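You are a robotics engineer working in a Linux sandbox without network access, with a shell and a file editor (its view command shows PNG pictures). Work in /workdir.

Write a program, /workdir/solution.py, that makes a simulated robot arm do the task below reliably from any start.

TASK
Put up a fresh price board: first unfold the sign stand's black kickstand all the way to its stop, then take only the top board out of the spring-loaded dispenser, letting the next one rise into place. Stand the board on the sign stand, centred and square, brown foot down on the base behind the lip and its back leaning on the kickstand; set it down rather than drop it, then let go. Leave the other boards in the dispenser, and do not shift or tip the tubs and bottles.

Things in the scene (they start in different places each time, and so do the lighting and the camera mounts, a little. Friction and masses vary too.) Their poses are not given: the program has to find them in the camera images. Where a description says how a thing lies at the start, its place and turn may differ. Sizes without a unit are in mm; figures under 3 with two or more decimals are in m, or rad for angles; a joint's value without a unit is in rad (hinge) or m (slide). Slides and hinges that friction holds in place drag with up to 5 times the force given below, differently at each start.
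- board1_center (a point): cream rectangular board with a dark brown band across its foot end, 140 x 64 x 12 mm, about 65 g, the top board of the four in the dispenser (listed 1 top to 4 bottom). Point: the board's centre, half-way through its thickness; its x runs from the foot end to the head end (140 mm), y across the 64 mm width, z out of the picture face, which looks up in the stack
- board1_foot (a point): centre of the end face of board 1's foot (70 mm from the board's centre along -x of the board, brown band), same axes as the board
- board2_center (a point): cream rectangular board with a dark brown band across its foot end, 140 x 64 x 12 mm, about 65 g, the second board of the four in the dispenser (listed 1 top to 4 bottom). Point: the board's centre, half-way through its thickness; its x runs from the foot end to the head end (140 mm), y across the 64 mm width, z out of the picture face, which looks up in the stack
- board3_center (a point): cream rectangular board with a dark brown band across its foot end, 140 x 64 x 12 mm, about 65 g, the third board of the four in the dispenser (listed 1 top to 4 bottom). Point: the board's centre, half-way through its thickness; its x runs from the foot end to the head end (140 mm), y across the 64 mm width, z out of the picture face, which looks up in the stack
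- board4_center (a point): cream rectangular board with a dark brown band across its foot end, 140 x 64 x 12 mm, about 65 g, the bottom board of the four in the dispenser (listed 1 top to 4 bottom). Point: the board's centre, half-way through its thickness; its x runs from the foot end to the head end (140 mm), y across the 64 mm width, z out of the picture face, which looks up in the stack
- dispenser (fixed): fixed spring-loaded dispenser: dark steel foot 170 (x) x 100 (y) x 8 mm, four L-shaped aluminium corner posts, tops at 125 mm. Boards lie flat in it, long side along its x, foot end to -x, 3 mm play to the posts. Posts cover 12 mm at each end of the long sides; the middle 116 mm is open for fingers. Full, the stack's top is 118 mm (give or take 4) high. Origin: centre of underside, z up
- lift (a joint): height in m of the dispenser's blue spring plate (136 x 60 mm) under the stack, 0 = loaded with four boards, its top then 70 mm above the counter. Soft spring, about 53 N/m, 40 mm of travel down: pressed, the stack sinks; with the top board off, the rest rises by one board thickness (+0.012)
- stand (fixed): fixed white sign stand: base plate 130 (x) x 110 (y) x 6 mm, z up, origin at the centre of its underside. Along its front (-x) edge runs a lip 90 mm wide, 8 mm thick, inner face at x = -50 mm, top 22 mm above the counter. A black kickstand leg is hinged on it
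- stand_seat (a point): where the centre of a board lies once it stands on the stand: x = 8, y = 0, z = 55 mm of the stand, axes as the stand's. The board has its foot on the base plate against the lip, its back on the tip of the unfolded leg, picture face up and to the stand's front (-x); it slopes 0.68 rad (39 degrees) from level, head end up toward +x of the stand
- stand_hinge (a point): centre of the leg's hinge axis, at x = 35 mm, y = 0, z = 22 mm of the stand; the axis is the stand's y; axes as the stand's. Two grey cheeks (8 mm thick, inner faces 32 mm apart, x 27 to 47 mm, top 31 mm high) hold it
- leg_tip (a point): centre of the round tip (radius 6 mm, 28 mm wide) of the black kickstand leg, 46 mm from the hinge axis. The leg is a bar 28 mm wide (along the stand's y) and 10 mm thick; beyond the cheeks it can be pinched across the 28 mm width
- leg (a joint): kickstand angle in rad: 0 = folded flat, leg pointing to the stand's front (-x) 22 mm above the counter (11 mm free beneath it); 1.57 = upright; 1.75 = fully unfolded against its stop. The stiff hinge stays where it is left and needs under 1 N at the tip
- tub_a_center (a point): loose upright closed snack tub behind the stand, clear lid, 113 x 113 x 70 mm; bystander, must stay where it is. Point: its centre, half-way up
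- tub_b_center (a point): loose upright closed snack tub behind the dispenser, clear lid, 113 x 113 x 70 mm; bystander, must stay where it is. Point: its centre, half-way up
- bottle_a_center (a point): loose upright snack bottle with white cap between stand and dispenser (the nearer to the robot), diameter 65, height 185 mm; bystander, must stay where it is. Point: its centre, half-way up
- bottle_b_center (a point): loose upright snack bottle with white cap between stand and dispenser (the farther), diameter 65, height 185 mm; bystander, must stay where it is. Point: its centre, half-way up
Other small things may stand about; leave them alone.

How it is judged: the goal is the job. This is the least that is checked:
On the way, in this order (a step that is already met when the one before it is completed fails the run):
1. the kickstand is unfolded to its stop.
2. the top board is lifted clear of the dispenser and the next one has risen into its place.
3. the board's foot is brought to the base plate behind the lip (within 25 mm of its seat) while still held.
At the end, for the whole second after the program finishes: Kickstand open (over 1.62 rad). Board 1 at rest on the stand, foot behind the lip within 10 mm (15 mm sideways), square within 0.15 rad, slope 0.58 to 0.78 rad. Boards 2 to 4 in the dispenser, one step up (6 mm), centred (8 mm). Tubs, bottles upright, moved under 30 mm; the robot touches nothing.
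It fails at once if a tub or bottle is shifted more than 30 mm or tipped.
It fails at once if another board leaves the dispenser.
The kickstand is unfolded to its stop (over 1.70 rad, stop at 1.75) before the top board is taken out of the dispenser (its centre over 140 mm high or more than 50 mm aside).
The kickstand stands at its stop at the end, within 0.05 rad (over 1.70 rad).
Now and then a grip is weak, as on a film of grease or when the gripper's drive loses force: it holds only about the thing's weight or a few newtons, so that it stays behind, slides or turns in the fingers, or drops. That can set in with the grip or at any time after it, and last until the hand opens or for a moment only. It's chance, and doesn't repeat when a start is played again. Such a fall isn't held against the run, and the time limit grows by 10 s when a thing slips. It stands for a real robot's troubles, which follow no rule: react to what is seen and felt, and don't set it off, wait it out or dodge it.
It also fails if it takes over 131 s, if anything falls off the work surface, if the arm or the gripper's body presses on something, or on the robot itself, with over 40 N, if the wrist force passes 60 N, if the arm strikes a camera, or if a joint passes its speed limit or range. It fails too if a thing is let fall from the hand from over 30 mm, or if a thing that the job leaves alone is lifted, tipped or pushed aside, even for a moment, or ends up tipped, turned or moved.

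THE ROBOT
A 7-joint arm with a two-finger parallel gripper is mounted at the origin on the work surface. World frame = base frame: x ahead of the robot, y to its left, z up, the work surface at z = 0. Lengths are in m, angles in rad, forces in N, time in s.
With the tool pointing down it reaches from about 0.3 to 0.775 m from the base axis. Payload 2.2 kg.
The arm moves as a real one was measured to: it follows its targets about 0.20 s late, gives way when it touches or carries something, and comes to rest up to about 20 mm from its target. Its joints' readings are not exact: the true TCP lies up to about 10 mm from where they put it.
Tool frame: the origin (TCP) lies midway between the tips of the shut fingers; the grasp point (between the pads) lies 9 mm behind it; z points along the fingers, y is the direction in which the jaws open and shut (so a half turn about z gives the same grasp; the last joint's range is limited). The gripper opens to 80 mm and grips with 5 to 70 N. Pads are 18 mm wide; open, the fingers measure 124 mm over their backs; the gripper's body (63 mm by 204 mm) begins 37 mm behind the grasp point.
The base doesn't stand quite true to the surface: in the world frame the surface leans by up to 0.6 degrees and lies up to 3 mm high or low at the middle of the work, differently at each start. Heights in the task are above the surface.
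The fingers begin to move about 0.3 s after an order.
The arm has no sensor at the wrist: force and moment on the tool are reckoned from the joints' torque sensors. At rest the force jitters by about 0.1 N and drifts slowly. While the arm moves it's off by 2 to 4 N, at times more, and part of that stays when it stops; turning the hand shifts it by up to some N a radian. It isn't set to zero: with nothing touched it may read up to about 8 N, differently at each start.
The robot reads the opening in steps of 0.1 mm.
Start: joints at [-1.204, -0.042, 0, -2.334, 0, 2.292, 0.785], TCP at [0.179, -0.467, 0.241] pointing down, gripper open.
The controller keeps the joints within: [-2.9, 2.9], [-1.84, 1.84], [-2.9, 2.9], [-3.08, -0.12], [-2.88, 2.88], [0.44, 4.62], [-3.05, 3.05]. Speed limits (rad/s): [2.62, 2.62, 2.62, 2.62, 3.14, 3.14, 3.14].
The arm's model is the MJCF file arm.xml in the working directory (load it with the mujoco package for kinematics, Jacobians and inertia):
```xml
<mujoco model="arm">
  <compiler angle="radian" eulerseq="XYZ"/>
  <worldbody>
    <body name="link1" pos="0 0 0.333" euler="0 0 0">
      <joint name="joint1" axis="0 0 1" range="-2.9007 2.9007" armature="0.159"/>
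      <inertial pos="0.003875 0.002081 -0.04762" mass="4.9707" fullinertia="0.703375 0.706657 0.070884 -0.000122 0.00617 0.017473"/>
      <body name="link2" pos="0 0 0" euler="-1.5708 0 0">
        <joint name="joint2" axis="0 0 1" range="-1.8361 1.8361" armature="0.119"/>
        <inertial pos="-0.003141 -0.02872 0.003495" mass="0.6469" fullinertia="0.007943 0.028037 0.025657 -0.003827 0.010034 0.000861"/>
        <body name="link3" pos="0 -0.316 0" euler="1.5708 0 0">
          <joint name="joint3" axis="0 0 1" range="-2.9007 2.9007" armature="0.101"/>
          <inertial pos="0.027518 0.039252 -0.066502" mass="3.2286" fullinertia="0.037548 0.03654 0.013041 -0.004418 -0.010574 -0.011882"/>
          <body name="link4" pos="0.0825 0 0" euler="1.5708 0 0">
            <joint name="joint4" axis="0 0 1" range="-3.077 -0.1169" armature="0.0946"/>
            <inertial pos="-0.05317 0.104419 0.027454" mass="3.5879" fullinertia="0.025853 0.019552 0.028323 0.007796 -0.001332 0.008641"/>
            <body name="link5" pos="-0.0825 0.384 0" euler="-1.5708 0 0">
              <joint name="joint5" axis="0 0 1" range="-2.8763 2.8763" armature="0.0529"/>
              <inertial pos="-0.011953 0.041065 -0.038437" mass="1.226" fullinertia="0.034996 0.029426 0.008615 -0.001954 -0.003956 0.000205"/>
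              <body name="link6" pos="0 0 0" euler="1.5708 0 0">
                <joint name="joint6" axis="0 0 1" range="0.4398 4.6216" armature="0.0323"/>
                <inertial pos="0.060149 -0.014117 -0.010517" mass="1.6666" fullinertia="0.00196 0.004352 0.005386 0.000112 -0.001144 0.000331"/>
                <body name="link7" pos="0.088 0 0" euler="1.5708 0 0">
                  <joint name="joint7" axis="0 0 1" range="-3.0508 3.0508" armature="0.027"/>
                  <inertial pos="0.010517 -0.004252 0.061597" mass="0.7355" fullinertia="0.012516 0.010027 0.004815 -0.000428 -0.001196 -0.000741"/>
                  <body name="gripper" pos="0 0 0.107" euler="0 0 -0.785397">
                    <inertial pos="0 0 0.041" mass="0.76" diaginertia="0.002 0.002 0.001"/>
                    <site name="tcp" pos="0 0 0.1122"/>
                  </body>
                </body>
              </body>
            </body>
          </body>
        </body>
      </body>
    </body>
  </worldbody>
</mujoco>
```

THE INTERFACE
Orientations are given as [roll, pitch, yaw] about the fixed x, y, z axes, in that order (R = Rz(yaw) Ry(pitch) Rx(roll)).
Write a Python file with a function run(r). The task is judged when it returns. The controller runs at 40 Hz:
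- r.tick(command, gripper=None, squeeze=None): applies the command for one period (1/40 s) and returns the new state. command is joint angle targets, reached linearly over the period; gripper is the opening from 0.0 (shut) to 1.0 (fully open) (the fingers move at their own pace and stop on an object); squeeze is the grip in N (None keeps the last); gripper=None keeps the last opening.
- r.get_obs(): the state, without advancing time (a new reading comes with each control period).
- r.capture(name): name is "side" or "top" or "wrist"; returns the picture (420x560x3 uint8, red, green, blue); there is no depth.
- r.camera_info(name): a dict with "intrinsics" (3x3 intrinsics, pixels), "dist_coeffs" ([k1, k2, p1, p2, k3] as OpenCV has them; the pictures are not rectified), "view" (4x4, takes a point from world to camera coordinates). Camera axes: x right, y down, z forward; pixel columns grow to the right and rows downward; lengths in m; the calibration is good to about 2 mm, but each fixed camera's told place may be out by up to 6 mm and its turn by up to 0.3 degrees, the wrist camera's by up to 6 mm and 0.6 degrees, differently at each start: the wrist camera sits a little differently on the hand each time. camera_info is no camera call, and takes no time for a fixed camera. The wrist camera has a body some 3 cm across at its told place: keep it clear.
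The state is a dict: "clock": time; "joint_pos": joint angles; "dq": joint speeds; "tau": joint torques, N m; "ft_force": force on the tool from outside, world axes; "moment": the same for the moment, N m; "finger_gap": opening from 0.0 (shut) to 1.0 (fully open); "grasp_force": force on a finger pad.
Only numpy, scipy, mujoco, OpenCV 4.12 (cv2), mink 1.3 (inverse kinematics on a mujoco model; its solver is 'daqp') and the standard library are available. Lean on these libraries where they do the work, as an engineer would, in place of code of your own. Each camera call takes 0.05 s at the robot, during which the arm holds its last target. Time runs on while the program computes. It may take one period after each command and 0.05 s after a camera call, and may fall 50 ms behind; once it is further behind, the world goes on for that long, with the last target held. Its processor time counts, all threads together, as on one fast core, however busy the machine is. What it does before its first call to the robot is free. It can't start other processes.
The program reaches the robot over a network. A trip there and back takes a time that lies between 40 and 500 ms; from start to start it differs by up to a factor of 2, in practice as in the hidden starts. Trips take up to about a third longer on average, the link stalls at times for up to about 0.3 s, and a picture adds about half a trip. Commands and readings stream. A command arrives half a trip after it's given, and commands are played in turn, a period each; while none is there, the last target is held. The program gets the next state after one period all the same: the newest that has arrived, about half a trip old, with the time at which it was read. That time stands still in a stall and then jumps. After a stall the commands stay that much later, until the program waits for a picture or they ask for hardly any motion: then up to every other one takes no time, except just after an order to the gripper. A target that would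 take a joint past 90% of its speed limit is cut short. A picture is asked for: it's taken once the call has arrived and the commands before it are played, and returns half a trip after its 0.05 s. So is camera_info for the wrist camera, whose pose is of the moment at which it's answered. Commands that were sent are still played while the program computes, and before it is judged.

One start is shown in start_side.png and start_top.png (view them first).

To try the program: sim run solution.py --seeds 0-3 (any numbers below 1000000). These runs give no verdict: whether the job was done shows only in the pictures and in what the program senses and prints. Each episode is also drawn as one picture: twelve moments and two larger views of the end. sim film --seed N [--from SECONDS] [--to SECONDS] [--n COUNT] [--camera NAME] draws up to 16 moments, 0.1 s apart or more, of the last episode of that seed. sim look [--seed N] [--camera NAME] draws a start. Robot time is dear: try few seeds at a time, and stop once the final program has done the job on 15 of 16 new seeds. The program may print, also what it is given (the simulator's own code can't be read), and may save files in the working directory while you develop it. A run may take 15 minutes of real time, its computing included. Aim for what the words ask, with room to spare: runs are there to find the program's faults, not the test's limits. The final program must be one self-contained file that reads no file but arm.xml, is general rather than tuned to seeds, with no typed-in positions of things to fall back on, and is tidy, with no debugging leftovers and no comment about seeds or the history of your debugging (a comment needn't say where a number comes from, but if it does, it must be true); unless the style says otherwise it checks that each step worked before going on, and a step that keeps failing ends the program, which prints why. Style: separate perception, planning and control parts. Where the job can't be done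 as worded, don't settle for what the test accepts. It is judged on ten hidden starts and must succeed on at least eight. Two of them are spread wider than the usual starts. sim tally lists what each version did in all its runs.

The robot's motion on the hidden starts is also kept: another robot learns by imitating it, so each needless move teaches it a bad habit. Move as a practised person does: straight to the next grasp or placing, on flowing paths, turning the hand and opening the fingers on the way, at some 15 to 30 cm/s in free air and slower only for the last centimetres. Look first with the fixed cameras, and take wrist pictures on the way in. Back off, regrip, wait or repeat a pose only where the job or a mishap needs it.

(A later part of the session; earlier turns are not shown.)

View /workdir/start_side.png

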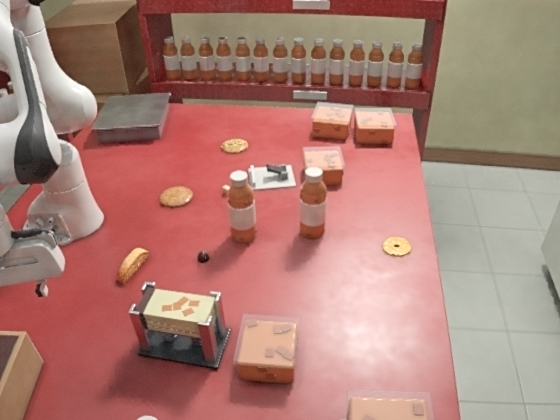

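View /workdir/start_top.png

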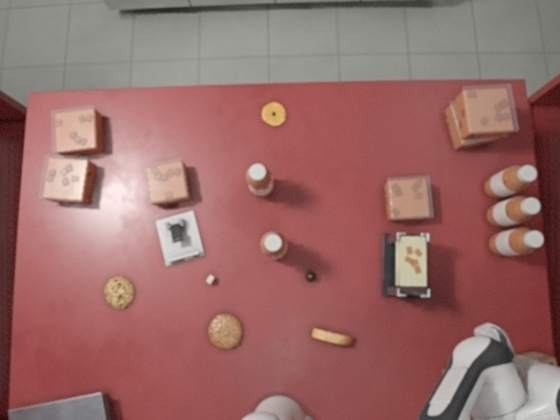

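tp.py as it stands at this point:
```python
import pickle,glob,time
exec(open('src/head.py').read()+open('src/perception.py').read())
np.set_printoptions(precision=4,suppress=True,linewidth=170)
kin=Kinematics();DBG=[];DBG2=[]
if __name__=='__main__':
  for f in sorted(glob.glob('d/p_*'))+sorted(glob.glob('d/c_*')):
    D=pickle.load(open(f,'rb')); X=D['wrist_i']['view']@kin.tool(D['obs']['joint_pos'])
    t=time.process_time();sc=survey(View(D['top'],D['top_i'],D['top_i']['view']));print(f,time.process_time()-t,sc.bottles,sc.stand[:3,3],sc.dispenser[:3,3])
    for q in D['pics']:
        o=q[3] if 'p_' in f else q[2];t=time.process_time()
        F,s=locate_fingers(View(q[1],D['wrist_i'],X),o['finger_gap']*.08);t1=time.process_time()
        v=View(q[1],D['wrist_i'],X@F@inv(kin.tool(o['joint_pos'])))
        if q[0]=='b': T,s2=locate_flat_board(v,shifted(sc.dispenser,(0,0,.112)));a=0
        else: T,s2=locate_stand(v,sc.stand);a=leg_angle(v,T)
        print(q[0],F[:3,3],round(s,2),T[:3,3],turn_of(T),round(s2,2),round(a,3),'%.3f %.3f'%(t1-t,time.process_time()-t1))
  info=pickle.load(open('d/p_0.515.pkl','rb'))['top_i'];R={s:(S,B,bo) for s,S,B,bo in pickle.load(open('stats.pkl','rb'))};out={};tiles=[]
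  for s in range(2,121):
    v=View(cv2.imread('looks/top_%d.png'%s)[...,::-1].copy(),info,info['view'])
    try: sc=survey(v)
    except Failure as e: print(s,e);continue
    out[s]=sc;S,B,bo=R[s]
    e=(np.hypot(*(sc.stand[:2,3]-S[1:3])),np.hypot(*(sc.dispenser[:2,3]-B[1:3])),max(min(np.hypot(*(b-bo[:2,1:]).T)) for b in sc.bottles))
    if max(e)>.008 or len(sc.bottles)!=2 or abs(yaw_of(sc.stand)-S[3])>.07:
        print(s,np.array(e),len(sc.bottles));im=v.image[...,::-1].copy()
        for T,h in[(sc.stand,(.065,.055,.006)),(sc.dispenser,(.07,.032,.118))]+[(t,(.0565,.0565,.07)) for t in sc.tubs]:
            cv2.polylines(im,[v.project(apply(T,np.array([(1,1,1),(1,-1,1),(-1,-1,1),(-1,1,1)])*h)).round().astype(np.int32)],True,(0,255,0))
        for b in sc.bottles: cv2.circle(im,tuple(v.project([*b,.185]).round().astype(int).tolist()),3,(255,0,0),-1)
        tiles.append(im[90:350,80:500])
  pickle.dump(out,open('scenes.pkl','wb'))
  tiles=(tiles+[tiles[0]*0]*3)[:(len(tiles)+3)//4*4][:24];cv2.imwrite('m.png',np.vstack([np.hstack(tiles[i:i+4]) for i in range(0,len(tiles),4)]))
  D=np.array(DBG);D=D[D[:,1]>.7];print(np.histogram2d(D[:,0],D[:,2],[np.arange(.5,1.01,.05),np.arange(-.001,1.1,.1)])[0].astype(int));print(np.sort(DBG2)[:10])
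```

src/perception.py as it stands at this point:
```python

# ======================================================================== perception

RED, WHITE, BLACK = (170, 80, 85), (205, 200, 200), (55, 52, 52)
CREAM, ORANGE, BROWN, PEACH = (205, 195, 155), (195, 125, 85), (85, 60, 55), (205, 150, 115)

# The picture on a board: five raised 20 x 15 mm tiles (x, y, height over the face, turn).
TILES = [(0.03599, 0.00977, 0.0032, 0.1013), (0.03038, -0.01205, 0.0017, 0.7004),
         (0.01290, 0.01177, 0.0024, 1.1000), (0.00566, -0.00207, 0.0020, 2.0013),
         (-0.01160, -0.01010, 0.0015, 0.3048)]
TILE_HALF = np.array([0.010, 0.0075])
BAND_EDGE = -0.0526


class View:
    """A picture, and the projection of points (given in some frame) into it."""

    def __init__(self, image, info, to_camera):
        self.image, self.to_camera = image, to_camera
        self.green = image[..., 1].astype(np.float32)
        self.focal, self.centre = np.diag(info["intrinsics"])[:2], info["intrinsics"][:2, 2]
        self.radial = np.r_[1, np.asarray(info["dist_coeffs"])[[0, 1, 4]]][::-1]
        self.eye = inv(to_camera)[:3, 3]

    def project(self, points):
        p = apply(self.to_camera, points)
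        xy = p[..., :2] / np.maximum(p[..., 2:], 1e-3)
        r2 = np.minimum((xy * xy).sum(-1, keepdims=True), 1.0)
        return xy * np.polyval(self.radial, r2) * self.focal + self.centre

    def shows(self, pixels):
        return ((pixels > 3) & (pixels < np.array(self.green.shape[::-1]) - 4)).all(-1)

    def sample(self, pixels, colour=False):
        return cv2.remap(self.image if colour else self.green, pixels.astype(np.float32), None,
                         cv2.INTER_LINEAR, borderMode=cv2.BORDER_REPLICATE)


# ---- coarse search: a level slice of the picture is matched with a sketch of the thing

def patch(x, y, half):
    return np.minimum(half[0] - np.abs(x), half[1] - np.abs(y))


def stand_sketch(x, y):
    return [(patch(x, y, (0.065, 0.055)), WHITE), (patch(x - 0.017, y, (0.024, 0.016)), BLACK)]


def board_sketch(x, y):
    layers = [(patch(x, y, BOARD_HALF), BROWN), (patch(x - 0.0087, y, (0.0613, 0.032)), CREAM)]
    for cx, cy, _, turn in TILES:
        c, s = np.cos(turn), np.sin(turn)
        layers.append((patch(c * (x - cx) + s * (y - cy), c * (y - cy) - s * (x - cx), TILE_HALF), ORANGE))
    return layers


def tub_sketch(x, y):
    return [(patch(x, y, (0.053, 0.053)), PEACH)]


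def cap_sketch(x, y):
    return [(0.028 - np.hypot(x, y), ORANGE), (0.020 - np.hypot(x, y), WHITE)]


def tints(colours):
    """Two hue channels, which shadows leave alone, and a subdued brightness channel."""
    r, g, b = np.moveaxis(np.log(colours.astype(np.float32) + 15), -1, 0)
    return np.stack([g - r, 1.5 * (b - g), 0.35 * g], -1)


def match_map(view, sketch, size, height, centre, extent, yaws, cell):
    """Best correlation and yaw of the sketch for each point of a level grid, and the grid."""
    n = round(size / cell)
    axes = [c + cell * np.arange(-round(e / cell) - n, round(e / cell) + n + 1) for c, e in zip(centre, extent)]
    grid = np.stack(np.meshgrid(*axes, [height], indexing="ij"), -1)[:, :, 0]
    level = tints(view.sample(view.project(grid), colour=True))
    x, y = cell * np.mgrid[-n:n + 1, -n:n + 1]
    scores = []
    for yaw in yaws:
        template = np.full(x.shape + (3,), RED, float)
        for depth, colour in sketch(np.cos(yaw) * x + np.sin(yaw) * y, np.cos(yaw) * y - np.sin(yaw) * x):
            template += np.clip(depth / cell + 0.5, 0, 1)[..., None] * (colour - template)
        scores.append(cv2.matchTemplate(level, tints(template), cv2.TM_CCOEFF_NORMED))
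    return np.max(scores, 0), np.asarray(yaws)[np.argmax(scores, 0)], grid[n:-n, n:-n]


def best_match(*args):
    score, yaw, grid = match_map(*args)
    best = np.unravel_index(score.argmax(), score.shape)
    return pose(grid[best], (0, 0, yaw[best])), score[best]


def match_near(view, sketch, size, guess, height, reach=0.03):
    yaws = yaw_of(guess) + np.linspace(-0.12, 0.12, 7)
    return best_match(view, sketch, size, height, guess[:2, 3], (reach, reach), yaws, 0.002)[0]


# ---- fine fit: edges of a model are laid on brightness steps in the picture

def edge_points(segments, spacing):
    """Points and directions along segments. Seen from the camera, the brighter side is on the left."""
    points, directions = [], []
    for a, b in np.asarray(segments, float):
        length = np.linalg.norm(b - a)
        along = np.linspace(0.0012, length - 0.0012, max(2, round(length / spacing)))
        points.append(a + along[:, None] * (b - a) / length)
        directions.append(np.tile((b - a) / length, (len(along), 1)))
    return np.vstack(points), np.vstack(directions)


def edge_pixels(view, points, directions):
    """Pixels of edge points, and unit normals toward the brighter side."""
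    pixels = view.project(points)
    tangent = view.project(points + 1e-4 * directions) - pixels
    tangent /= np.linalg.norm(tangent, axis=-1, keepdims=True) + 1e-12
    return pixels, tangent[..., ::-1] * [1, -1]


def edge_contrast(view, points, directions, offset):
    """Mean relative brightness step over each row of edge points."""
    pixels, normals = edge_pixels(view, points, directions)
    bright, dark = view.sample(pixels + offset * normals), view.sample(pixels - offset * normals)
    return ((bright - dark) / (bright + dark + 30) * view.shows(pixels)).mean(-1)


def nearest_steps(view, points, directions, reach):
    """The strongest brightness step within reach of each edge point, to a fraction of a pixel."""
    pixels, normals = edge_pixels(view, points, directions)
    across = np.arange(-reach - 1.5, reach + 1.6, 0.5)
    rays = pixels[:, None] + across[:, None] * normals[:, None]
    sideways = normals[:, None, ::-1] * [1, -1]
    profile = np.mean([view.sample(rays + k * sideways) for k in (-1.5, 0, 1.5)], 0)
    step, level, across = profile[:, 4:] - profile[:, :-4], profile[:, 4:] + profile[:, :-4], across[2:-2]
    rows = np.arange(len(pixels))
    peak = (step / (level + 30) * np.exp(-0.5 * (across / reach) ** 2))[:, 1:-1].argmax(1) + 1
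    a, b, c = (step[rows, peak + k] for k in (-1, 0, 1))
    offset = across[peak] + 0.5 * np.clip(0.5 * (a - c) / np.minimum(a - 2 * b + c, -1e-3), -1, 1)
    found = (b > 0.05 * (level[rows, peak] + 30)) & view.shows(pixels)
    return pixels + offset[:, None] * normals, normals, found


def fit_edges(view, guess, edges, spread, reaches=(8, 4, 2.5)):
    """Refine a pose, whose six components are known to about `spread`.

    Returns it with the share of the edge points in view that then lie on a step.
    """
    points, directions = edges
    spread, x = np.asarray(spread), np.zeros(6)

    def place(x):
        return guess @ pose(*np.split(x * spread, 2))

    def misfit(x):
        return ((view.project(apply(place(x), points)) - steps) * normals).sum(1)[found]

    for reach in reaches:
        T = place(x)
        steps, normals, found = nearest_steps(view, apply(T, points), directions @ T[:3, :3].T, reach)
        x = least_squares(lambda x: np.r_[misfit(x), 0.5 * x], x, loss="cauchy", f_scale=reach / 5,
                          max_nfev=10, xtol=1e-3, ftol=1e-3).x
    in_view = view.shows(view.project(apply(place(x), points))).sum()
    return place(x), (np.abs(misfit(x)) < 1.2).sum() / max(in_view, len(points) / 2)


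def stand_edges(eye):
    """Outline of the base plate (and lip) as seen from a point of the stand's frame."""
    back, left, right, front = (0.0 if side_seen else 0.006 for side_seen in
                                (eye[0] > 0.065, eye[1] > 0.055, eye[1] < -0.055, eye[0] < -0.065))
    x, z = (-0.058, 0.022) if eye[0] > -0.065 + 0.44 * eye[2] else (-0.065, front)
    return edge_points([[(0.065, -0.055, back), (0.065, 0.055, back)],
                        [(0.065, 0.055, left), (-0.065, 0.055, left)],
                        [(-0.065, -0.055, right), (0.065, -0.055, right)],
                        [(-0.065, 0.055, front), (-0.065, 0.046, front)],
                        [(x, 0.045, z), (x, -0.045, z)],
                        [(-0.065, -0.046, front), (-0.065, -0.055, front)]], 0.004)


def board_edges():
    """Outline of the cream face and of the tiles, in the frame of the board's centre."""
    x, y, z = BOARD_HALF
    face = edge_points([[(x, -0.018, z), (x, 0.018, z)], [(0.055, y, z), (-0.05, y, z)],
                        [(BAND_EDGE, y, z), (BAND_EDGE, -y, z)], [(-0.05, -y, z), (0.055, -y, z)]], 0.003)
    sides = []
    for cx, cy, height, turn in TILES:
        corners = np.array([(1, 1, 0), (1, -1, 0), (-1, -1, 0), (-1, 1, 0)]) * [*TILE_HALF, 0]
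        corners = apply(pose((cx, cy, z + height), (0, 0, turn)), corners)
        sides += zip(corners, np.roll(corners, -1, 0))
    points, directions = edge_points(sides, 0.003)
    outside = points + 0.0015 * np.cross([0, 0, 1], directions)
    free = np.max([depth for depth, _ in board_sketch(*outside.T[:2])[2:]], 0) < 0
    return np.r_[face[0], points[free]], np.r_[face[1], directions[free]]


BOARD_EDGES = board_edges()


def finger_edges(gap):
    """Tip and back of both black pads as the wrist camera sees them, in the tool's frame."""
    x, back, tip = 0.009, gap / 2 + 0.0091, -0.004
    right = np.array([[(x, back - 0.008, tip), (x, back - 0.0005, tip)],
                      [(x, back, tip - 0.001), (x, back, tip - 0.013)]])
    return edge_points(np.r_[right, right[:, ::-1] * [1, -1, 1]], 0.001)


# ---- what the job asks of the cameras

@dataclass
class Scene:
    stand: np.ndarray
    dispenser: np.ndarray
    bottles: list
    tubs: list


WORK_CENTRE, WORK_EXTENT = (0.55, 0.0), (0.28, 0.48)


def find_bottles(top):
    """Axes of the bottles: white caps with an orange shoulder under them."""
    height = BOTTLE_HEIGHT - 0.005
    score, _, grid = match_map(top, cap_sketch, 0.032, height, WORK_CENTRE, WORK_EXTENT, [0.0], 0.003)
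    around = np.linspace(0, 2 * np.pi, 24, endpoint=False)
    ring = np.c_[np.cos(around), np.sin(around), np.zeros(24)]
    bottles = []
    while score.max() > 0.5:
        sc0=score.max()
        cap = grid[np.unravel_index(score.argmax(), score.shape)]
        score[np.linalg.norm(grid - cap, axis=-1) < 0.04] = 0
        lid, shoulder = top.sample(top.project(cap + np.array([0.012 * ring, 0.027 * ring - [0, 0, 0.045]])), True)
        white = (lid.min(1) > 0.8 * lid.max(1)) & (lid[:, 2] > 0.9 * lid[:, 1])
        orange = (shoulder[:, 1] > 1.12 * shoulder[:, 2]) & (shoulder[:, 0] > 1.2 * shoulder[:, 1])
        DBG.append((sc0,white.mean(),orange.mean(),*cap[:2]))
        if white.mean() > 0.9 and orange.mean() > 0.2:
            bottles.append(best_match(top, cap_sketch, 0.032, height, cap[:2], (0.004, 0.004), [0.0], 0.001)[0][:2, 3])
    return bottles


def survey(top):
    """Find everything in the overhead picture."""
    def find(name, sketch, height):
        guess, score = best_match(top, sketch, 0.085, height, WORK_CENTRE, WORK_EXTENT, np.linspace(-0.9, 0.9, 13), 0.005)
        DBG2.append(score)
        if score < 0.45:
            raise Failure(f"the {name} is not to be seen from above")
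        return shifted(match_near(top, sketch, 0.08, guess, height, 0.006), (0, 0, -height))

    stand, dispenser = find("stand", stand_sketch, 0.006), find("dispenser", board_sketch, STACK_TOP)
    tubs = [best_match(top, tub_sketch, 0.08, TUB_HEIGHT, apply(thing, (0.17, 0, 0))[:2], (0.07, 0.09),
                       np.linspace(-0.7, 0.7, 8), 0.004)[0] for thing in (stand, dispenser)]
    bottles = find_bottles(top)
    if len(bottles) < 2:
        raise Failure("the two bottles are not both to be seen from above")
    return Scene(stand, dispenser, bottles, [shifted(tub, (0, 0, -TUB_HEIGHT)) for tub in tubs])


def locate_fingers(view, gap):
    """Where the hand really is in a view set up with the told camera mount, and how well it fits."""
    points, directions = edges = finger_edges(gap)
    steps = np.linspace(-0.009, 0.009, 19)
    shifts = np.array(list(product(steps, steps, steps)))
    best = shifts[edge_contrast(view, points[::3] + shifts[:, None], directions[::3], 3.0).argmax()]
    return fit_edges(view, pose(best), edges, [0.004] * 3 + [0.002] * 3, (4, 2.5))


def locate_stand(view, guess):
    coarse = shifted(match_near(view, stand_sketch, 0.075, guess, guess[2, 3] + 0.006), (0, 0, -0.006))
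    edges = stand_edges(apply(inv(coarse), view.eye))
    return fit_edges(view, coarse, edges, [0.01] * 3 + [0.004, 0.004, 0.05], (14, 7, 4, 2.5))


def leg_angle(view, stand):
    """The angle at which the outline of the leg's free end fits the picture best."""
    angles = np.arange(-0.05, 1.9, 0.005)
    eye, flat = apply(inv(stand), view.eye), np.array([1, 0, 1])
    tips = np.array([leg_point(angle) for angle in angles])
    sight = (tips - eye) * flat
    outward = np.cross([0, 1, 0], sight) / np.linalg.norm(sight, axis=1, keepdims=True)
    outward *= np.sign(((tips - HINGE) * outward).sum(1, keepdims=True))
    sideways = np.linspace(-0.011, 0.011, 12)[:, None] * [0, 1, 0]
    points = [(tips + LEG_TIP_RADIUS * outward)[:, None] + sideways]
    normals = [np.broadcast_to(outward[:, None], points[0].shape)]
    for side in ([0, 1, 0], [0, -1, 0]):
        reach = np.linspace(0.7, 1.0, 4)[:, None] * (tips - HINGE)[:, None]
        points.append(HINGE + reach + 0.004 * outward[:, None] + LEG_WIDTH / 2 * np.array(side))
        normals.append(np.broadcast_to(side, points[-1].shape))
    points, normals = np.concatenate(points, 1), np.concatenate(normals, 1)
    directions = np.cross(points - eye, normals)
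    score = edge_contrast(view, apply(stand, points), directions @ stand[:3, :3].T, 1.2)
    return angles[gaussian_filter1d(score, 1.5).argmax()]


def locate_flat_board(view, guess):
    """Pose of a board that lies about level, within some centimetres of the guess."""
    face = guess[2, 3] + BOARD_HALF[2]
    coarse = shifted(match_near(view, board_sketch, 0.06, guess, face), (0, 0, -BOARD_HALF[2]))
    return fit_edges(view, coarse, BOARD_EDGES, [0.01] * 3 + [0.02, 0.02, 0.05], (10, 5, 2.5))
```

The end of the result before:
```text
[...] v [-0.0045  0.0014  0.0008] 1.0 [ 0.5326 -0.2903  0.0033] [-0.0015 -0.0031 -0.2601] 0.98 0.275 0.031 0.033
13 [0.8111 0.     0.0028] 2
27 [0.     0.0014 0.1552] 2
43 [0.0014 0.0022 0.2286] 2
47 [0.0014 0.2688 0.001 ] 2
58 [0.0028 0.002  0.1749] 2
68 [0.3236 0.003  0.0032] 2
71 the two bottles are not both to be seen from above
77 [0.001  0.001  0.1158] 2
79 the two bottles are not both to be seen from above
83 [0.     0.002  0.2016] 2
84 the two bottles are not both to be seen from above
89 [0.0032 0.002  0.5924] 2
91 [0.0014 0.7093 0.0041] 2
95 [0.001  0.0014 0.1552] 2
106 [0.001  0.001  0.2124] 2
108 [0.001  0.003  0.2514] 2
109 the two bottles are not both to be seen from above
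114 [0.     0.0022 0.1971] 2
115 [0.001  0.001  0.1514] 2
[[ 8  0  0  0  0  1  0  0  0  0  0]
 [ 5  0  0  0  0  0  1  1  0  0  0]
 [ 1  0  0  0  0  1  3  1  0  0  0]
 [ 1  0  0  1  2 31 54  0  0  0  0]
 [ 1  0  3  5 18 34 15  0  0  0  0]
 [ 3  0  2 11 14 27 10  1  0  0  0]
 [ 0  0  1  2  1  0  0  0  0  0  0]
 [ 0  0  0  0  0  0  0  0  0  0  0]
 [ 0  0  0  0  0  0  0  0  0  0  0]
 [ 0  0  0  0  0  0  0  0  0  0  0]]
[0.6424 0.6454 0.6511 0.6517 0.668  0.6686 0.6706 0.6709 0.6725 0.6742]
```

```bash
cd /workdir; cat > t2.py <<'E'
from tp import *
info=pickle.load(open('d/p_0.515.pkl','rb'))['top_i'];tiles=[];SC=pickle.load(open('scenes.pkl','rb'))
for s in (47,91,71,79,84,109):
    v=View(cv2.imread('looks/top_%d.png'%s)[...,::-1].copy(),info,info['view']);im=v.image[...,::-1].copy()
    if s in SC:
        cv2.polylines(im,[v.project(apply(SC[s].dispenser,np.array([(1,1,1),(1,-1,1),(-1,-1,1),(-1,1,1)])*(.07,.032,.118))).round().astype(np.int32)],True,(0,255,0));tiles.append(cv2.resize(im[80:360,90:510],(560,420)))
    else: tiles.append(cv2.resize(im[150:270,190:350],(560,420),interpolation=cv2.INTER_CUBIC))
D=pickle.load(open('d/c_0.528.pkl','rb'))
fi=[cv2.resize(np.clip(D['pics'][i][1][355:415,a:a+70,::-1]*1.6,0,255).astype(np.uint8),(420,360),interpolation=cv2.INTER_NEAREST) for i,a in((0,0),(0,390),(2,0),(2,390))]
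cv2.imwrite('m.png',np.vstack([np.hstack(tiles[:3]),np.hstack(tiles[3:]),np.hstack(fi)]))
E
sed -i 's/kin=Kinematics();DBG/kin=Kinematics();DBG/' tp.py; python t2.py
```

View /workdir/m.png

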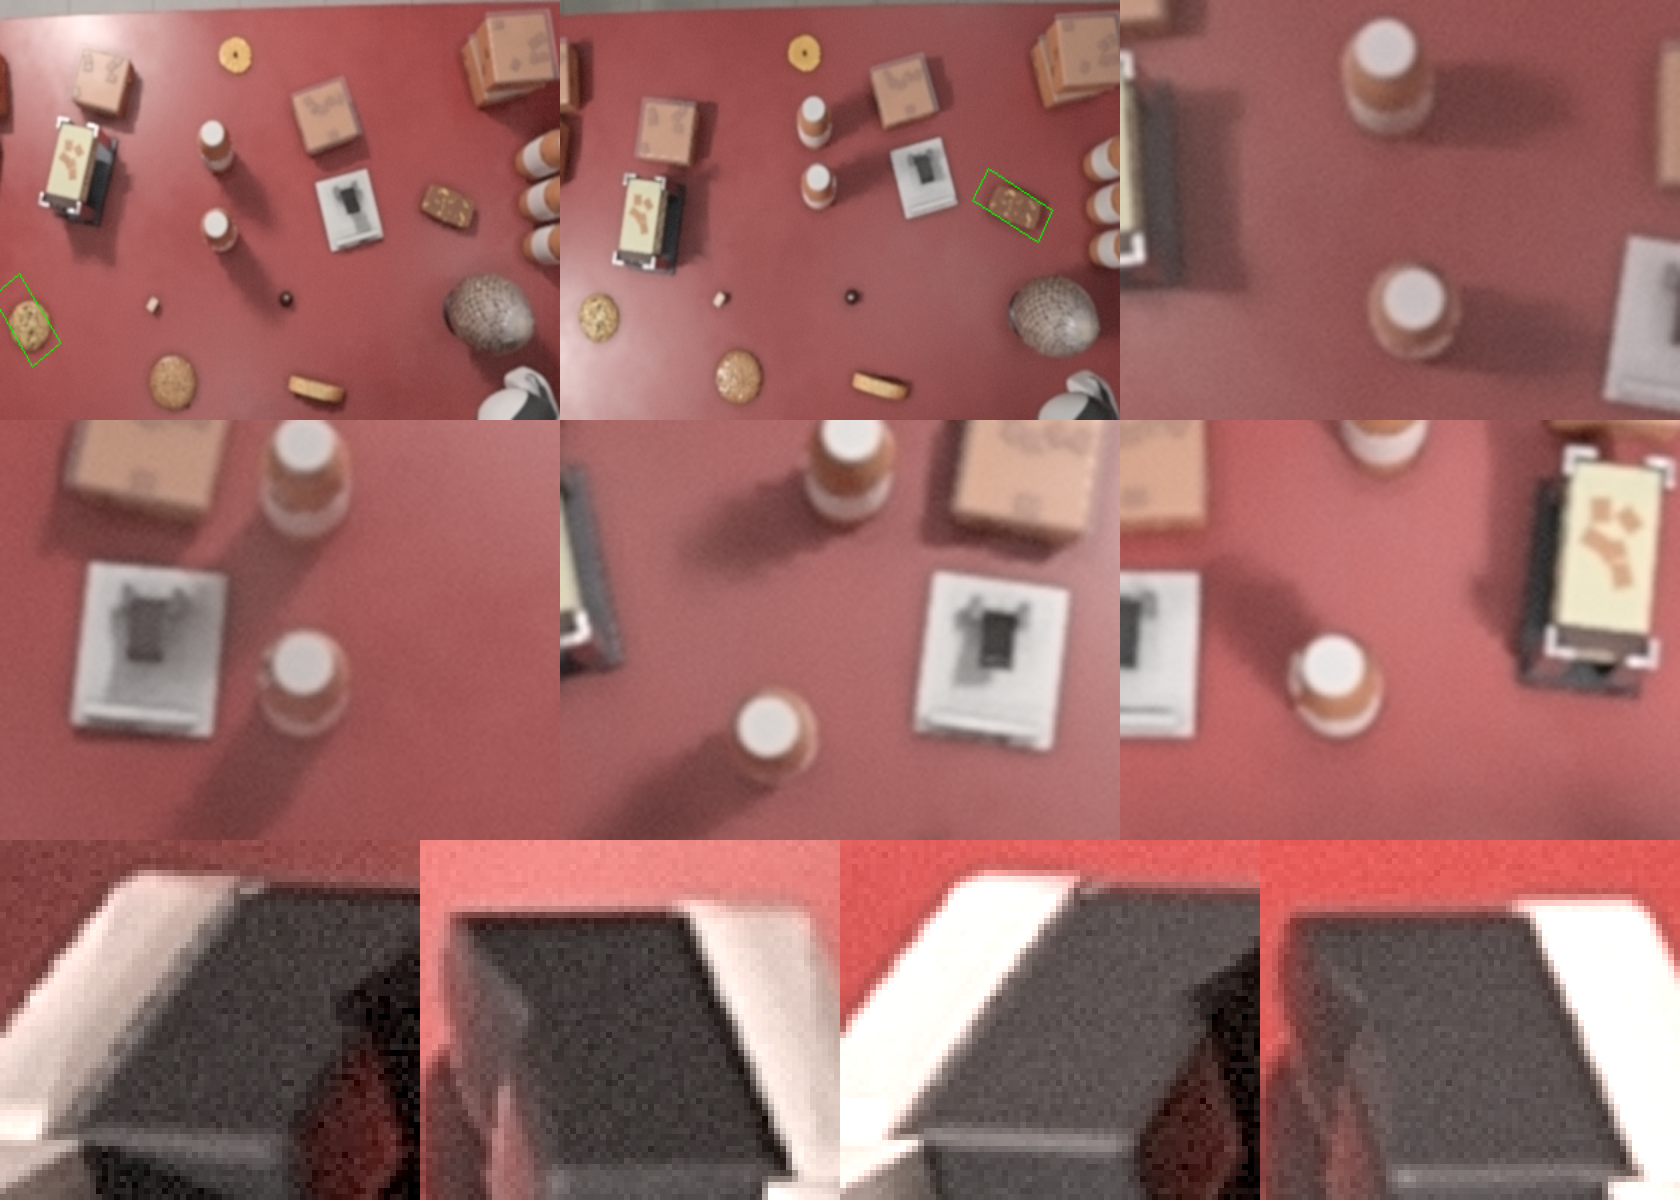

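```bash
cd /workdir; python - <<'E'
s=open('src/perception.py').read()
s=s.replace("peak = (step / (level + 30) * np.exp(","peak = (step * np.exp(")
a=s.index("    scores = []\n");b=s.index("    return np.max(scores")
s=s[:a]+'''    main = sketch(x, y)[0][1]
    likeness = np.exp(-((level - tints(np.array(main)))[..., :2] ** 2).sum(-1) / (2 * 0.16 ** 2))
    scores = []
    for yaw in yaws:
        template = np.full(x.shape + (3,), RED, float)
        for depth, colour in sketch(np.cos(yaw) * x + np.sin(yaw) * y, np.cos(yaw) * y - np.sin(yaw) * x):
            template += np.clip(depth / cell + 0.5, 0, 1)[..., None] * (colour - template)
        area = (np.abs(template - main).max(-1) < 10).astype(np.float32)
        scores.append(cv2.matchTemplate(level, tints(template), cv2.TM_CCOEFF_NORMED)
                      * cv2.matchTemplate(likeness, area / area.sum(), cv2.TM_CCORR))
'''+s[b:]
s=s.replace('''"""Best correlation and yaw of the sketch for each point of a level grid, and the grid."""''','''"""Best score and yaw of the sketch for each point of a level grid, and the grid.

    The score is the correlation with the sketch times the likeness to its first colour.
    """''')
s=s.replace("[(patch(x, y, BOARD_HALF), BROWN), (patch(x - 0.0087, y, (0.0613, 0.032)), CREAM)]","[(patch(x, y, BOARD_HALF), CREAM), (patch(x + 0.0613, y, (0.0087, 0.032)), BROWN)]")
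s=s.replace("[(0.028 - np.hypot(x, y), ORANGE), (0.020 - np.hypot(x, y), WHITE)]","[(0.020 - np.hypot(x, y), WHITE)]")
a=s.index("def find_bottles");b=s.index("def survey")
s=s[:a]+'''def find_bottles(top, others):
    """Axes of the two bottles: the best white caps that are not part of the other things."""
    height = BOTTLE_HEIGHT - 0.003
    score, _, grid = match_map(top, cap_sketch, 0.036, height, WORK_CENTRE, WORK_EXTENT, [0.0], 0.003)
    for point in others:
        score[np.linalg.norm(top.project(grid) - top.project(point), axis=-1) < 22] = 0
    bottles = []
    for _ in range(4):
        DBG.append(score.max())
        cap = grid[np.unravel_index(score.argmax(), score.shape)]
        score[np.linalg.norm(grid - cap, axis=-1) < 0.05] = 0
        bottles.append(best_match(top, cap_sketch, 0.03, height, cap[:2], (0.004, 0.004), [0.0], 0.001)[0][:2, 3])
    return bottles[:2]


'''+s[b:]
s=s.replace("find_bottles(top)\n","find_bottles(top, [stand[:3, 3], apply(dispenser, (0, 0, STACK_TOP))])\n").replace("score < 0.45","score < 0.3")
s=s.replace("    return fit_edges(view, pose(best)","    view.green = view.green ** 2 / 100      # favours a pad's back edge over the lit bevel beside it\n    return fit_edges(view, pose(best)").replace("0.002] * 3, (4, 2.5))","0.002] * 3, (6, 4, 2.5))")
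open('src/perception.py','w').write(s)
s=open('tp.py').read()
s=s[:s.index("  D=np.array(DBG)")]+"  D=np.array(DBG).reshape(-1,4);print(np.sort(D[:,1])[:10],np.sort(D[:,2])[-10:],np.sort(D[:,1]-D[:,2])[:10]);print(np.sort(DBG2[::2])[:8],np.sort(DBG2[1::2])[:8])\n"
open('tp.py','w').write(s)
E
export OMP_NUM_THREADS=1 OPENBLAS_NUM_THREADS=1; python tp.py
```

```text
d/p_0.515.pkl 0.234952141 [array([0.486, 0.017]), array([0.704, 0.054])] [ 0.515 -0.105  0.   ] [0.463 0.292 0.   ]
s [-0.0022  0.0027 -0.0024] 0.98 [ 0.5112 -0.1111  0.0082] [ 0.0025 -0.0142  0.136 ] 1.0 0.055 0.036 0.039
s [-0.0022  0.0026 -0.0024] 1.0 [ 0.5121 -0.1107  0.0073] [ 0.0052 -0.0028  0.1374] 0.99 0.11 0.032 0.041
s [-0.0023  0.0027 -0.0024] 1.0 [ 0.5126 -0.1102  0.0071] [0.0031 0.0002 0.1428] 0.98 0.13 0.031 0.040
s [-0.0022  0.0027 -0.0024] 1.0 [ 0.5133 -0.1076  0.007 ] [ 0.0031 -0.0015  0.1438] 1.0 0.25 0.031 0.040
b [-0.0021  0.0027 -0.0025] 1.0 [0.461  0.2893 0.1209] [ 0.0044 -0.0149 -0.2848] 1.0 0 0.032 0.034
b [-0.0022  0.0026 -0.0024] 1.0 [0.4609 0.2904 0.1206] [ 0.011  -0.003  -0.2882] 0.95 0 0.032 0.033
b [-0.0022  0.0027 -0.0024] 1.0 [0.461  0.2903 0.1207] [ 0.0041 -0.0032 -0.2834] 0.91 0 0.033 0.034
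b [-0.0017  0.0027 -0.003 ] 0.95 [0.4606 0.2907 0.1201] [ 0.0097 -0.0031 -0.2816] 0.9 0 0.029 0.035
d/p_0.539.pkl 0.23543618 [array([0.506, 0.033]), array([0.663, 0.023])] [ 0.538 -0.283  0.   ] [0.42  0.262 0.   ]
s [-0.0036  0.001  -0.0001] 1.0 [ 0.5308 -0.2915  0.0042] [-0.0023 -0.0218 -0.27  ] 1.0 0.085 0.033 0.037
s [-0.0035  0.001  -0.0001] 1.0 [ 0.5315 -0.2906  0.0031] [ 0.0014 -0.0101 -0.2679] 0.98 0.205 0.030 0.039
s [-0.0036  0.0011 -0.0001] 1.0 [ 0.5321 -0.29    0.003 ] [ 0.0012 -0.0044 -0.2666] 0.98 0.26 0.032 0.037
s [-0.0037  0.001   0.    ] 1.0 [ 0.5332 -0.2902  0.003 ] [-0.0016 -0.0012 -0.2598] 1.0 0.34 0.028 0.036
b [-0.0038  0.0012  0.0002] 0.95 [0.4173 0.2591 0.1181] [ 0.0064 -0.0169 -0.2435] 1.0 0 0.028 0.032
b [-0.0037  0.0011  0.0001] 1.0 [0.4169 0.2607 0.117 ] [ 0.0062 -0.0072 -0.2427] 1.0 0 0.028 0.030
b [-0.0038  0.0012  0.0002] 0.95 [0.4169 0.2614 0.1166] [ 0.0065 -0.0056 -0.2414] 1.0 0 0.031 0.034
b [-0.0036  0.0011 -0.    ] 1.0 [0.4167 0.2614 0.1164] [ 0.0062 -0.0068 -0.248 ] 0.95 0 0.029 0.032
d/c_0.528.pkl 0.23092991900000004 [array([0.506, 0.033]), array([0.663, 0.023])] [ 0.538 -0.283  0.   ] [0.42  0.262 0.   ]
tilt [-0.0036  0.0009  0.    ] 0.98 [ 0.5361 -0.2872  0.003 ] [ 0.0004 -0.0038 -0.2624] 1.0 0.32 0.030 0.037
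v [-0.0035  0.001  -0.0001] 1.0 [ 0.5322 -0.29    0.0032] [-0.0023  0.0015 -0.2664] 1.0 0.33 0.031 0.037
yaw [-0.0037  0.0011  0.    ] 1.0 [ 0.5326 -0.2924  0.003 ] [ 0.0002 -0.0047 -0.2607] 1.0 0.36 0.029 0.038
yaw [-0.0038  0.0011  0.0002] 1.0 [ 0.5318 -0.2906  0.0033] [-0.0167  0.0023 -0.2631] 1.0 0.35 0.030 0.039
tilt [-0.0036  0.001   0.    ] 0.98 [ 0.5336 -0.2888 -0.0004] [ 0.0009  0.0054 -0.261 ] 1.0 0.3 0.029 0.037
v [-0.0037  0.0011  0.0001] 1.0 [ 0.5318 -0.2912  0.0026] [-0.0053 -0.0036 -0.2596] 0.98 0.275 0.029 0.039
low [-0.0036  0.0011  0.    ] 1.0 [ 0.5328 -0.2892  0.0027] [-0.0015 -0.0037 -0.2653] 0.89 0.07 0.030 0.040
touch [-0.0037  0.0011  0.0002] 1.0 [ 0.5325 -0.2892  0.0026] [-0.      0.0005 -0.258 ] 0.81 1.815 0.033 0.040
v [-0.0036  0.001  -0.0001] 0.95 [ 0.5318 -0.2897  0.0024] [ 0.002  -0.0035 -0.2661] 0.98 0.275 0.030 0.038
13 [0.8111 0.     0.0022] 2
27 [0.     0.0014 0.1562] 2
37 [0.001  0.001  0.4232] 2
43 [0.0014 0.0022 0.2279] 2
58 [0.0028 0.0028 0.174 ] 2
68 [0.3236 0.005  0.002 ] 2
77 [0.001  0.001  0.1144] 2
83 [0.     0.002  0.1988] 2
89 [0.0022 0.002  0.5933] 2
95 [0.001  0.0014 0.1592] 2
99 [0.0014 0.0014 0.3742] 2
106 [0.001  0.001  0.2156] 2
108 [0.001  0.0036 0.2534] 2
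114 [0.     0.001  0.1962] 2
115 [0.001  0.001  0.1534] 2
[0.5029 0.5916 0.6006 0.6286 0.6378 0.6466 0.6477 0.6549 0.6652 0.6662] [0.4685 0.4735 0.4911 0.503  0.5066 0.5613 0.5752 0.581  0.6796 0.7128] [0.0418 0.0628 0.0628 0.1166 0.1251 0.1447 0.1805 0.1951 0.205  0.2063]
[0.8378 0.8504 0.8509 0.8525 0.8594 0.8625 0.8631 0.8655] [0.4696 0.4721 0.4787 0.4805 0.4817 0.482  0.4877 0.4953]
```

```bash
cd /workdir; python - <<'E'
s=open('src/perception.py').read()
a=s.index("        x = least_squares(");b=s.index("    in_view =")
s=s[:a]+'''        x = least_squares(lambda x: np.r_[np.arctan(misfit(x) * 4 / reach) * reach / 4, 0.5 * x], x,
                          method="lm", xtol=1e-3, ftol=1e-3, max_nfev=60).x
'''+s[b:]
s=s.replace("[0.004] * 3 + [0.002] * 3","[0.004] * 3 + [0.0001] * 3")
s=s.replace("        DBG.append(score.max())\n","").replace("        score[np.linalg.norm(grid - cap","        DBG.append((score.max(),*cap[:2]))\n        score[np.linalg.norm(grid - cap")
open('src/perception.py','w').write(s)
s=open('tp.py').read()
s=s[:s.index("  D=np.array(DBG)")]+"  D=np.array(DBG).reshape(-1,4,3);print(D[np.argsort(D[:,1,0]-D[:,2,0])[:10],:3].reshape(10,-1))\n"
open('tp.py','w').write(s)
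E
export OMP_NUM_THREADS=1 OPENBLAS_NUM_THREADS=1; python tp.py | grep -v '^[0-9]'
```

```text
d/p_0.515.pkl 0.23347753000000004 [array([0.486, 0.017]), array([0.704, 0.054])] [ 0.515 -0.105  0.   ] [0.463 0.292 0.   ]
s [-0.0023  0.0028 -0.0021] 0.8 [ 0.5112 -0.1107  0.0082] [ 0.0017 -0.0056  0.1403] 1.0 0.08 0.032 0.037
s [-0.0023  0.0028 -0.0026] 0.8 [ 0.5121 -0.1104  0.0071] [ 0.0035 -0.0024  0.1426] 0.99 0.11 0.033 0.037
s [-0.0023  0.0027 -0.0024] 1.0 [ 0.5126 -0.1101  0.0071] [0.0027 0.0002 0.1438] 0.98 0.13 0.027 0.035
s [-0.0023  0.0028 -0.0025] 0.8 [ 0.5134 -0.1073  0.0069] [ 0.0022 -0.0014  0.1479] 1.0 0.25 0.030 0.035
b [-0.0021  0.0028 -0.0027] 0.8 [0.4612 0.2902 0.1207] [ 0.0094 -0.015  -0.2842] 1.0 0 0.035 0.030
b [-0.0022  0.0027 -0.0026] 0.82 [0.461  0.2905 0.1204] [ 0.0118 -0.003  -0.2834] 0.95 0 0.030 0.030
b [-0.0022  0.0027 -0.0026] 0.8 [0.4611 0.2906 0.1205] [ 0.0099 -0.0036 -0.283 ] 0.91 0 0.030 0.030
b [-0.0017  0.0027 -0.003 ] 0.95 [0.4606 0.2907 0.1201] [ 0.0091 -0.0033 -0.2833] 0.9 0 0.025 0.030
d/p_0.539.pkl 0.228481618 [array([0.506, 0.033]), array([0.663, 0.023])] [ 0.538 -0.283  0.   ] [0.42  0.262 0.   ]
s [-0.0035  0.0009 -0.0004] 0.8 [ 0.5301 -0.2937  0.0034] [-0.0019 -0.0069 -0.2705] 1.0 0.135 0.030 0.032
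s [-0.0035  0.0009 -0.0005] 0.8 [ 0.531  -0.2921  0.0028] [-0.0009 -0.0047 -0.2683] 0.98 0.21 0.030 0.032
s [-0.0036  0.001  -0.0004] 0.8 [ 0.5317 -0.2914  0.0028] [-0.0032 -0.0027 -0.2673] 0.98 0.265 0.029 0.033
s [-0.0036  0.0009 -0.0004] 0.82 [ 0.5332 -0.2903  0.0026] [-0.0012 -0.0011 -0.2669] 1.0 0.34 0.028 0.034
b [-0.0037  0.001  -0.0003] 0.75 [0.4172 0.2589 0.1176] [ 0.0054 -0.0173 -0.2506] 1.0 0 0.029 0.027
b [-0.0037  0.001  -0.0002] 0.8 [0.4169 0.2606 0.1167] [ 0.0053 -0.0073 -0.2492] 1.0 0 0.031 0.030
b [-0.0037  0.001  -0.0003] 0.8 [0.4168 0.2613 0.1162] [ 0.0056 -0.0056 -0.2482] 1.0 0 0.025 0.031
b [-0.0036  0.0011 -0.0001] 1.0 [0.4167 0.2614 0.1164] [ 0.0055 -0.0067 -0.2482] 0.95 0 0.027 0.029
d/c_0.528.pkl 0.21586245300000018 [array([0.506, 0.033]), array([0.663, 0.023])] [ 0.538 -0.283  0.   ] [0.42  0.262 0.   ]
tilt [-0.0036  0.0008 -0.0003] 0.82 [ 0.5358 -0.2887  0.0027] [-0.0014 -0.0025 -0.2657] 1.0 0.32 0.029 0.036
v [-0.0035  0.0009 -0.0004] 0.8 [ 0.5318 -0.2913  0.0029] [-0.0033  0.0026 -0.2667] 0.99 0.34 0.030 0.036
yaw [-0.0036  0.0009 -0.0004] 0.82 [ 0.5328 -0.2927  0.0026] [-0.0002 -0.0037 -0.2676] 1.0 0.35 0.029 0.033
yaw [-0.0037  0.001  -0.0002] 0.8 [ 0.5315 -0.2905  0.0027] [-0.0093  0.0022 -0.2689] 1.0 0.35 0.029 0.035
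tilt [-0.0036  0.0009 -0.0003] 0.82 [ 0.5334 -0.2905 -0.0008] [-0.0022  0.0039 -0.2661] 1.0 0.3 0.028 0.036
v [-0.0036  0.001   0.0003] 0.8 [ 0.5317 -0.2914  0.0028] [-0.0045 -0.0031 -0.2669] 0.98 0.275 0.031 0.035
low [-0.0036  0.001  -0.0004] 0.8 [ 0.5326 -0.2897  0.0021] [-0.0021 -0.0033 -0.2664] 0.89 1.515 0.029 0.037
touch [-0.0036  0.001   0.0005] 0.8 [ 0.5324 -0.2893  0.0028] [-0.0001  0.0007 -0.2662] 0.81 1.815 0.034 0.035
v [-0.0035  0.0009 -0.0004] 0.78 [ 0.5316 -0.2906  0.002 ] [-0.0022 -0.0025 -0.2667] 0.98 0.275 0.030 0.035
[[ 0.73    0.406  -0.144   0.7213  0.655  -0.024   0.6796  0.697   0.306 ]
 [ 0.799   0.445  -0.012   0.7756  0.292   0.327   0.7128  0.682  -0.012 ]
 [ 0.7285  0.541   0.027   0.5029  0.751  -0.012   0.4401  0.328  -0.474 ]
 [ 0.7561  0.454   0.021   0.6918  0.673   0.018   0.5752  0.511   0.468 ]
 [ 0.7501  0.508   0.006   0.7061  0.658  -0.024   0.581   0.514   0.408 ]
 [ 0.784   0.364   0.015   0.706   0.295   0.435   0.5613  0.718  -0.009 ]
 [ 0.742   0.541   0.045   0.6835  0.727   0.039   0.503   0.421   0.444 ]
 [ 0.6986  0.505   0.      0.6862  0.625  -0.027   0.4911  0.331  -0.48  ]
 [ 0.8257  0.457  -0.039   0.6006  0.706  -0.024   0.3956  0.553  -0.252 ]
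 [ 0.7271  0.535  -0.063   0.5916  0.739  -0.045   0.3853  0.616  -0.315 ]]
```

```bash
cd /workdir; python - <<'E'
s=open('src/perception.py').read()
a=s.index("def find_bottles");b=s.index("def survey")
s=s[:a]+'''def find_bottles(top, others):
    """Axes of the two bottles: the best white, sharply outlined discs that are not part of other things."""
    height = BOTTLE_HEIGHT - 0.003
    score, _, grid = match_map(top, cap_sketch, 0.036, height, WORK_CENTRE, WORK_EXTENT, [0.0], 0.003)
    for point in others:
        score[np.linalg.norm(top.project(grid) - top.project(point), axis=-1) < 22] = 0
    around = np.linspace(0, 2 * np.pi, 24, endpoint=False)
    rim = np.c_[np.cos(around), np.sin(around), np.zeros(24)]
    bottles = []
    while len(bottles) < 2 and score.max() > 0.3:
        cap = grid[np.unravel_index(score.argmax(), score.shape)]
        score[np.linalg.norm(grid - cap, axis=-1) < 0.05] = 0
        cap = best_match(top, cap_sketch, 0.03, height, cap[:2], (0.004, 0.004), [0.0], 0.001)[0][:3, 3]
        c=edge_contrast(top, cap + 0.021 * rim[None], np.cross([0, 0, 1], rim), 2.5)[0];DBG.append(c)
        if c > 0.07:
            bottles.append(cap[:2])
    return bottles


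'''+s[b:]
s=s.replace("[0.004] * 3 + [0.0001] * 3","[0.004] * 3 + [0.0001, 0.0001, 0.005]")
open('src/perception.py','w').write(s)
s=open('tp.py').read()
s=s[:s.index("  D=np.array(DBG)")]+"  print(np.sort(DBG)[:20])\n"
open('tp.py','w').write(s)
E
export OMP_NUM_THREADS=1 OPENBLAS_NUM_THREADS=1; python tp.py | cut -c1-150 | tail -32
cat > t3.py <<'E'
from tp import *
D=pickle.load(open('d/p_0.539.pkl','rb'));top=View(D['top'],D['top_i'],D['top_i']['view']);side=View(D['side'],D['side_i'],D['side_i']['view'])
print(least_squares(lambda p:np.r_[top.project(p)-[444,299],side.project(p)-[117,349]],[.3,-.4,.1]).x, side.eye)
for z in (.2,.22,.24,.26): print(z,top.project([.335,-.44,z]),side.project([.335,-.44,z]))
SC=pickle.load(open('scenes.pkl','rb'));info=pickle.load(open('d/p_0.515.pkl','rb'))['top_i']
for s,sc in SC.items():
    if sc.stand[1,3]<-.26 or sc.dispenser[1,3]<-.3:
        im=cv2.imread('looks/top_%d.png'%s)[290:310,435:455].reshape(-1,3).mean(0);print(s,'egg' if im[1]>.8*im[2] else '---','S' if sc.stand[1,3]<0 else 'D',(sc.stand if sc.stand[1,3]<0 else sc.dispenser)[:2,3])
print(min(apply(inv(sc.stand),apply(sc.tubs[0],np.array([(1,1,0),(1,-1,0),(-1,-1,0),(-1,1,0)])*.0565))[:,0].min() for sc in SC.values()))
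E
python t3.py
```

```text
s [-0.0036  0.0011  0.    ] 1.0 [ 0.5303 -0.2936  0.0038] [-0.0019 -0.0069 -0.2636] 1.0 0.135 0.023 0.029
s [-0.0036  0.0011 -0.    ] 1.0 [ 0.5312 -0.292   0.0033] [-0.0009 -0.0047 -0.2613] 0.98 0.21 0.023 0.029
s [-0.0037  0.0011  0.    ] 1.0 [ 0.5319 -0.2914  0.0031] [-0.003  -0.0028 -0.2594] 0.98 0.265 0.023 0.030
s [-0.0037  0.001   0.0001] 1.0 [ 0.5331 -0.2904  0.003 ] [-0.0016 -0.001  -0.2601] 1.0 0.34 0.024 0.029
b [-0.0038  0.0012  0.0002] 0.95 [0.4174 0.259  0.1181] [ 0.0059 -0.017  -0.2432] 1.0 0 0.025 0.027
b [-0.0037  0.0011  0.0001] 1.0 [0.4169 0.2607 0.117 ] [ 0.0055 -0.0072 -0.2422] 1.0 0 0.025 0.027
b [-0.0038  0.0012  0.0002] 0.95 [0.4169 0.2614 0.1166] [ 0.0057 -0.0056 -0.241 ] 1.0 0 0.023 0.026
b [-0.0036  0.0011 -0.    ] 1.0 [0.4167 0.2614 0.1164] [ 0.0056 -0.0067 -0.2467] 0.95 0 0.023 0.026
d/c_0.528.pkl 0.188508232 [array([0.506, 0.033]), array([0.663, 0.023])] [ 0.538 -0.283  0.   ] [0.42  0.262 0.   ]
tilt [-0.0037  0.001   0.0001] 0.98 [ 0.5358 -0.2886  0.0032] [-0.0022 -0.0025 -0.2594] 1.0 0.32 0.024 0.029
v [-0.0036  0.0011  0.    ] 1.0 [ 0.532  -0.291   0.0033] [-0.0033  0.0026 -0.2602] 0.99 0.335 0.024 0.032
yaw [-0.0037  0.0011  0.    ] 1.0 [ 0.5328 -0.2925  0.003 ] [-0.0002 -0.0036 -0.2605] 1.0 0.35 0.023 0.030
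yaw [-0.0038  0.0011  0.0002] 1.0 [ 0.5316 -0.2905  0.0031] [-0.0093  0.0022 -0.2623] 1.0 0.35 0.023 0.031
tilt [-0.0037  0.001   0.0001] 0.98 [ 0.5332 -0.2904 -0.0004] [-0.004   0.0041 -0.2601] 1.0 0.3 0.024 0.032
v [-0.0037  0.0011  0.0001] 1.0 [ 0.5318 -0.2913  0.0026] [-0.0045 -0.0029 -0.2597] 0.98 0.275 0.024 0.034
low [-0.0037  0.0011  0.0001] 1.0 [ 0.5327 -0.2896  0.0026] [-0.002  -0.0034 -0.2581] 0.89 1.515 0.023 0.034
touch [-0.0037  0.0011  0.0002] 1.0 [ 0.5309 -0.2914 -0.0034] [-0.0001  0.0003 -0.2581] 0.73 1.895 0.025 0.035
v [-0.0036  0.0011  0.    ] 0.95 [ 0.5317 -0.2905  0.0024] [-0.0022 -0.0025 -0.2596] 0.98 0.275 0.025 0.032
13 [0.8111 0.     0.0022] 2
27 [0.     0.0014 0.1562] 2
43 [0.0014 0.0022 0.2279] 2
58 [0.0028 0.0028 0.174 ] 2
68 [0.3236 0.005  0.002 ] 2
77 [0.001  0.001  0.1144] 2
83 [0.     0.002  0.1988] 2
89 [0.0022 0.002  0.5933] 2
95 [0.001  0.0014 0.1592] 2
106 [0.001  0.001  0.2156] 2
108 [0.001  0.0036 0.2534] 2
114 [0.     0.001  0.1962] 2
115 [0.001  0.001  0.1534] 2
[0.0148 0.0205 0.2716 0.2768 0.2797 0.2817 0.286  0.2863 0.2873 0.2879 0.2882 0.2888 0.2892 0.2893 0.2898 0.2898 0.2902 0.2907 0.2913 0.2915]
[ 0.3552 -0.4676  0.107 ] [ 0.6896 -0.9036  0.8227]
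0.2 [448.4071 307.8413] [ 98.9459 301.983 ]
0.22 [451.9113 308.1396] [ 96.0198 294.209 ]
0.24 [455.5498 308.4484] [ 93.0138 286.159 ]
0.26 [459.3304 308.7682] [ 89.9257 277.8211]
2 egg S [ 0.53  -0.275]
11 --- S [ 0.56 -0.32]
15 egg S [ 0.65  -0.263]
17 --- S [ 0.523 -0.375]
18 --- D [ 0.495 -0.348]
20 --- D [ 0.502 -0.358]
21 egg S [ 0.53 -0.29]
25 --- S [ 0.635 -0.262]
28 --- S [ 0.422 -0.342]
33 --- D [ 0.465 -0.305]
35 --- D [ 0.593 -0.357]
38 egg S [ 0.5   -0.293]
41 egg S [ 0.543 -0.273]
46 --- S [ 0.533 -0.365]
56 --- S [ 0.597 -0.273]
59 --- D [ 0.5  -0.34]
63 --- D [ 0.49  -0.352]
64 --- D [ 0.527 -0.328]
65 egg D [ 0.638 -0.315]
66 --- D [ 0.48  -0.333]
67 --- D [ 0.44  -0.313]
68 --- S [ 0.51  -0.287]
72 --- D [ 0.457 -0.303]
79 --- D [ 0.512 -0.355]
81 --- D [ 0.513 -0.325]
86 egg S [ 0.54  -0.317]
87 egg D [ 0.622 -0.315]
88 --- D [ 0.587 -0.358]
91 egg S [ 0.627 -0.278]
93 --- D [ 0.462 -0.31 ]
96 egg S [ 0.6   -0.335]
103 --- D [ 0.568 -0.342]
105 egg S [ 0.54  -0.293]
108 egg S [ 0.542 -0.335]
116 egg S [ 0.657 -0.265]
118 --- D [ 0.533 -0.38 ]
119 --- S [ 0.622 -0.31 ]
0.0762148709443935
```

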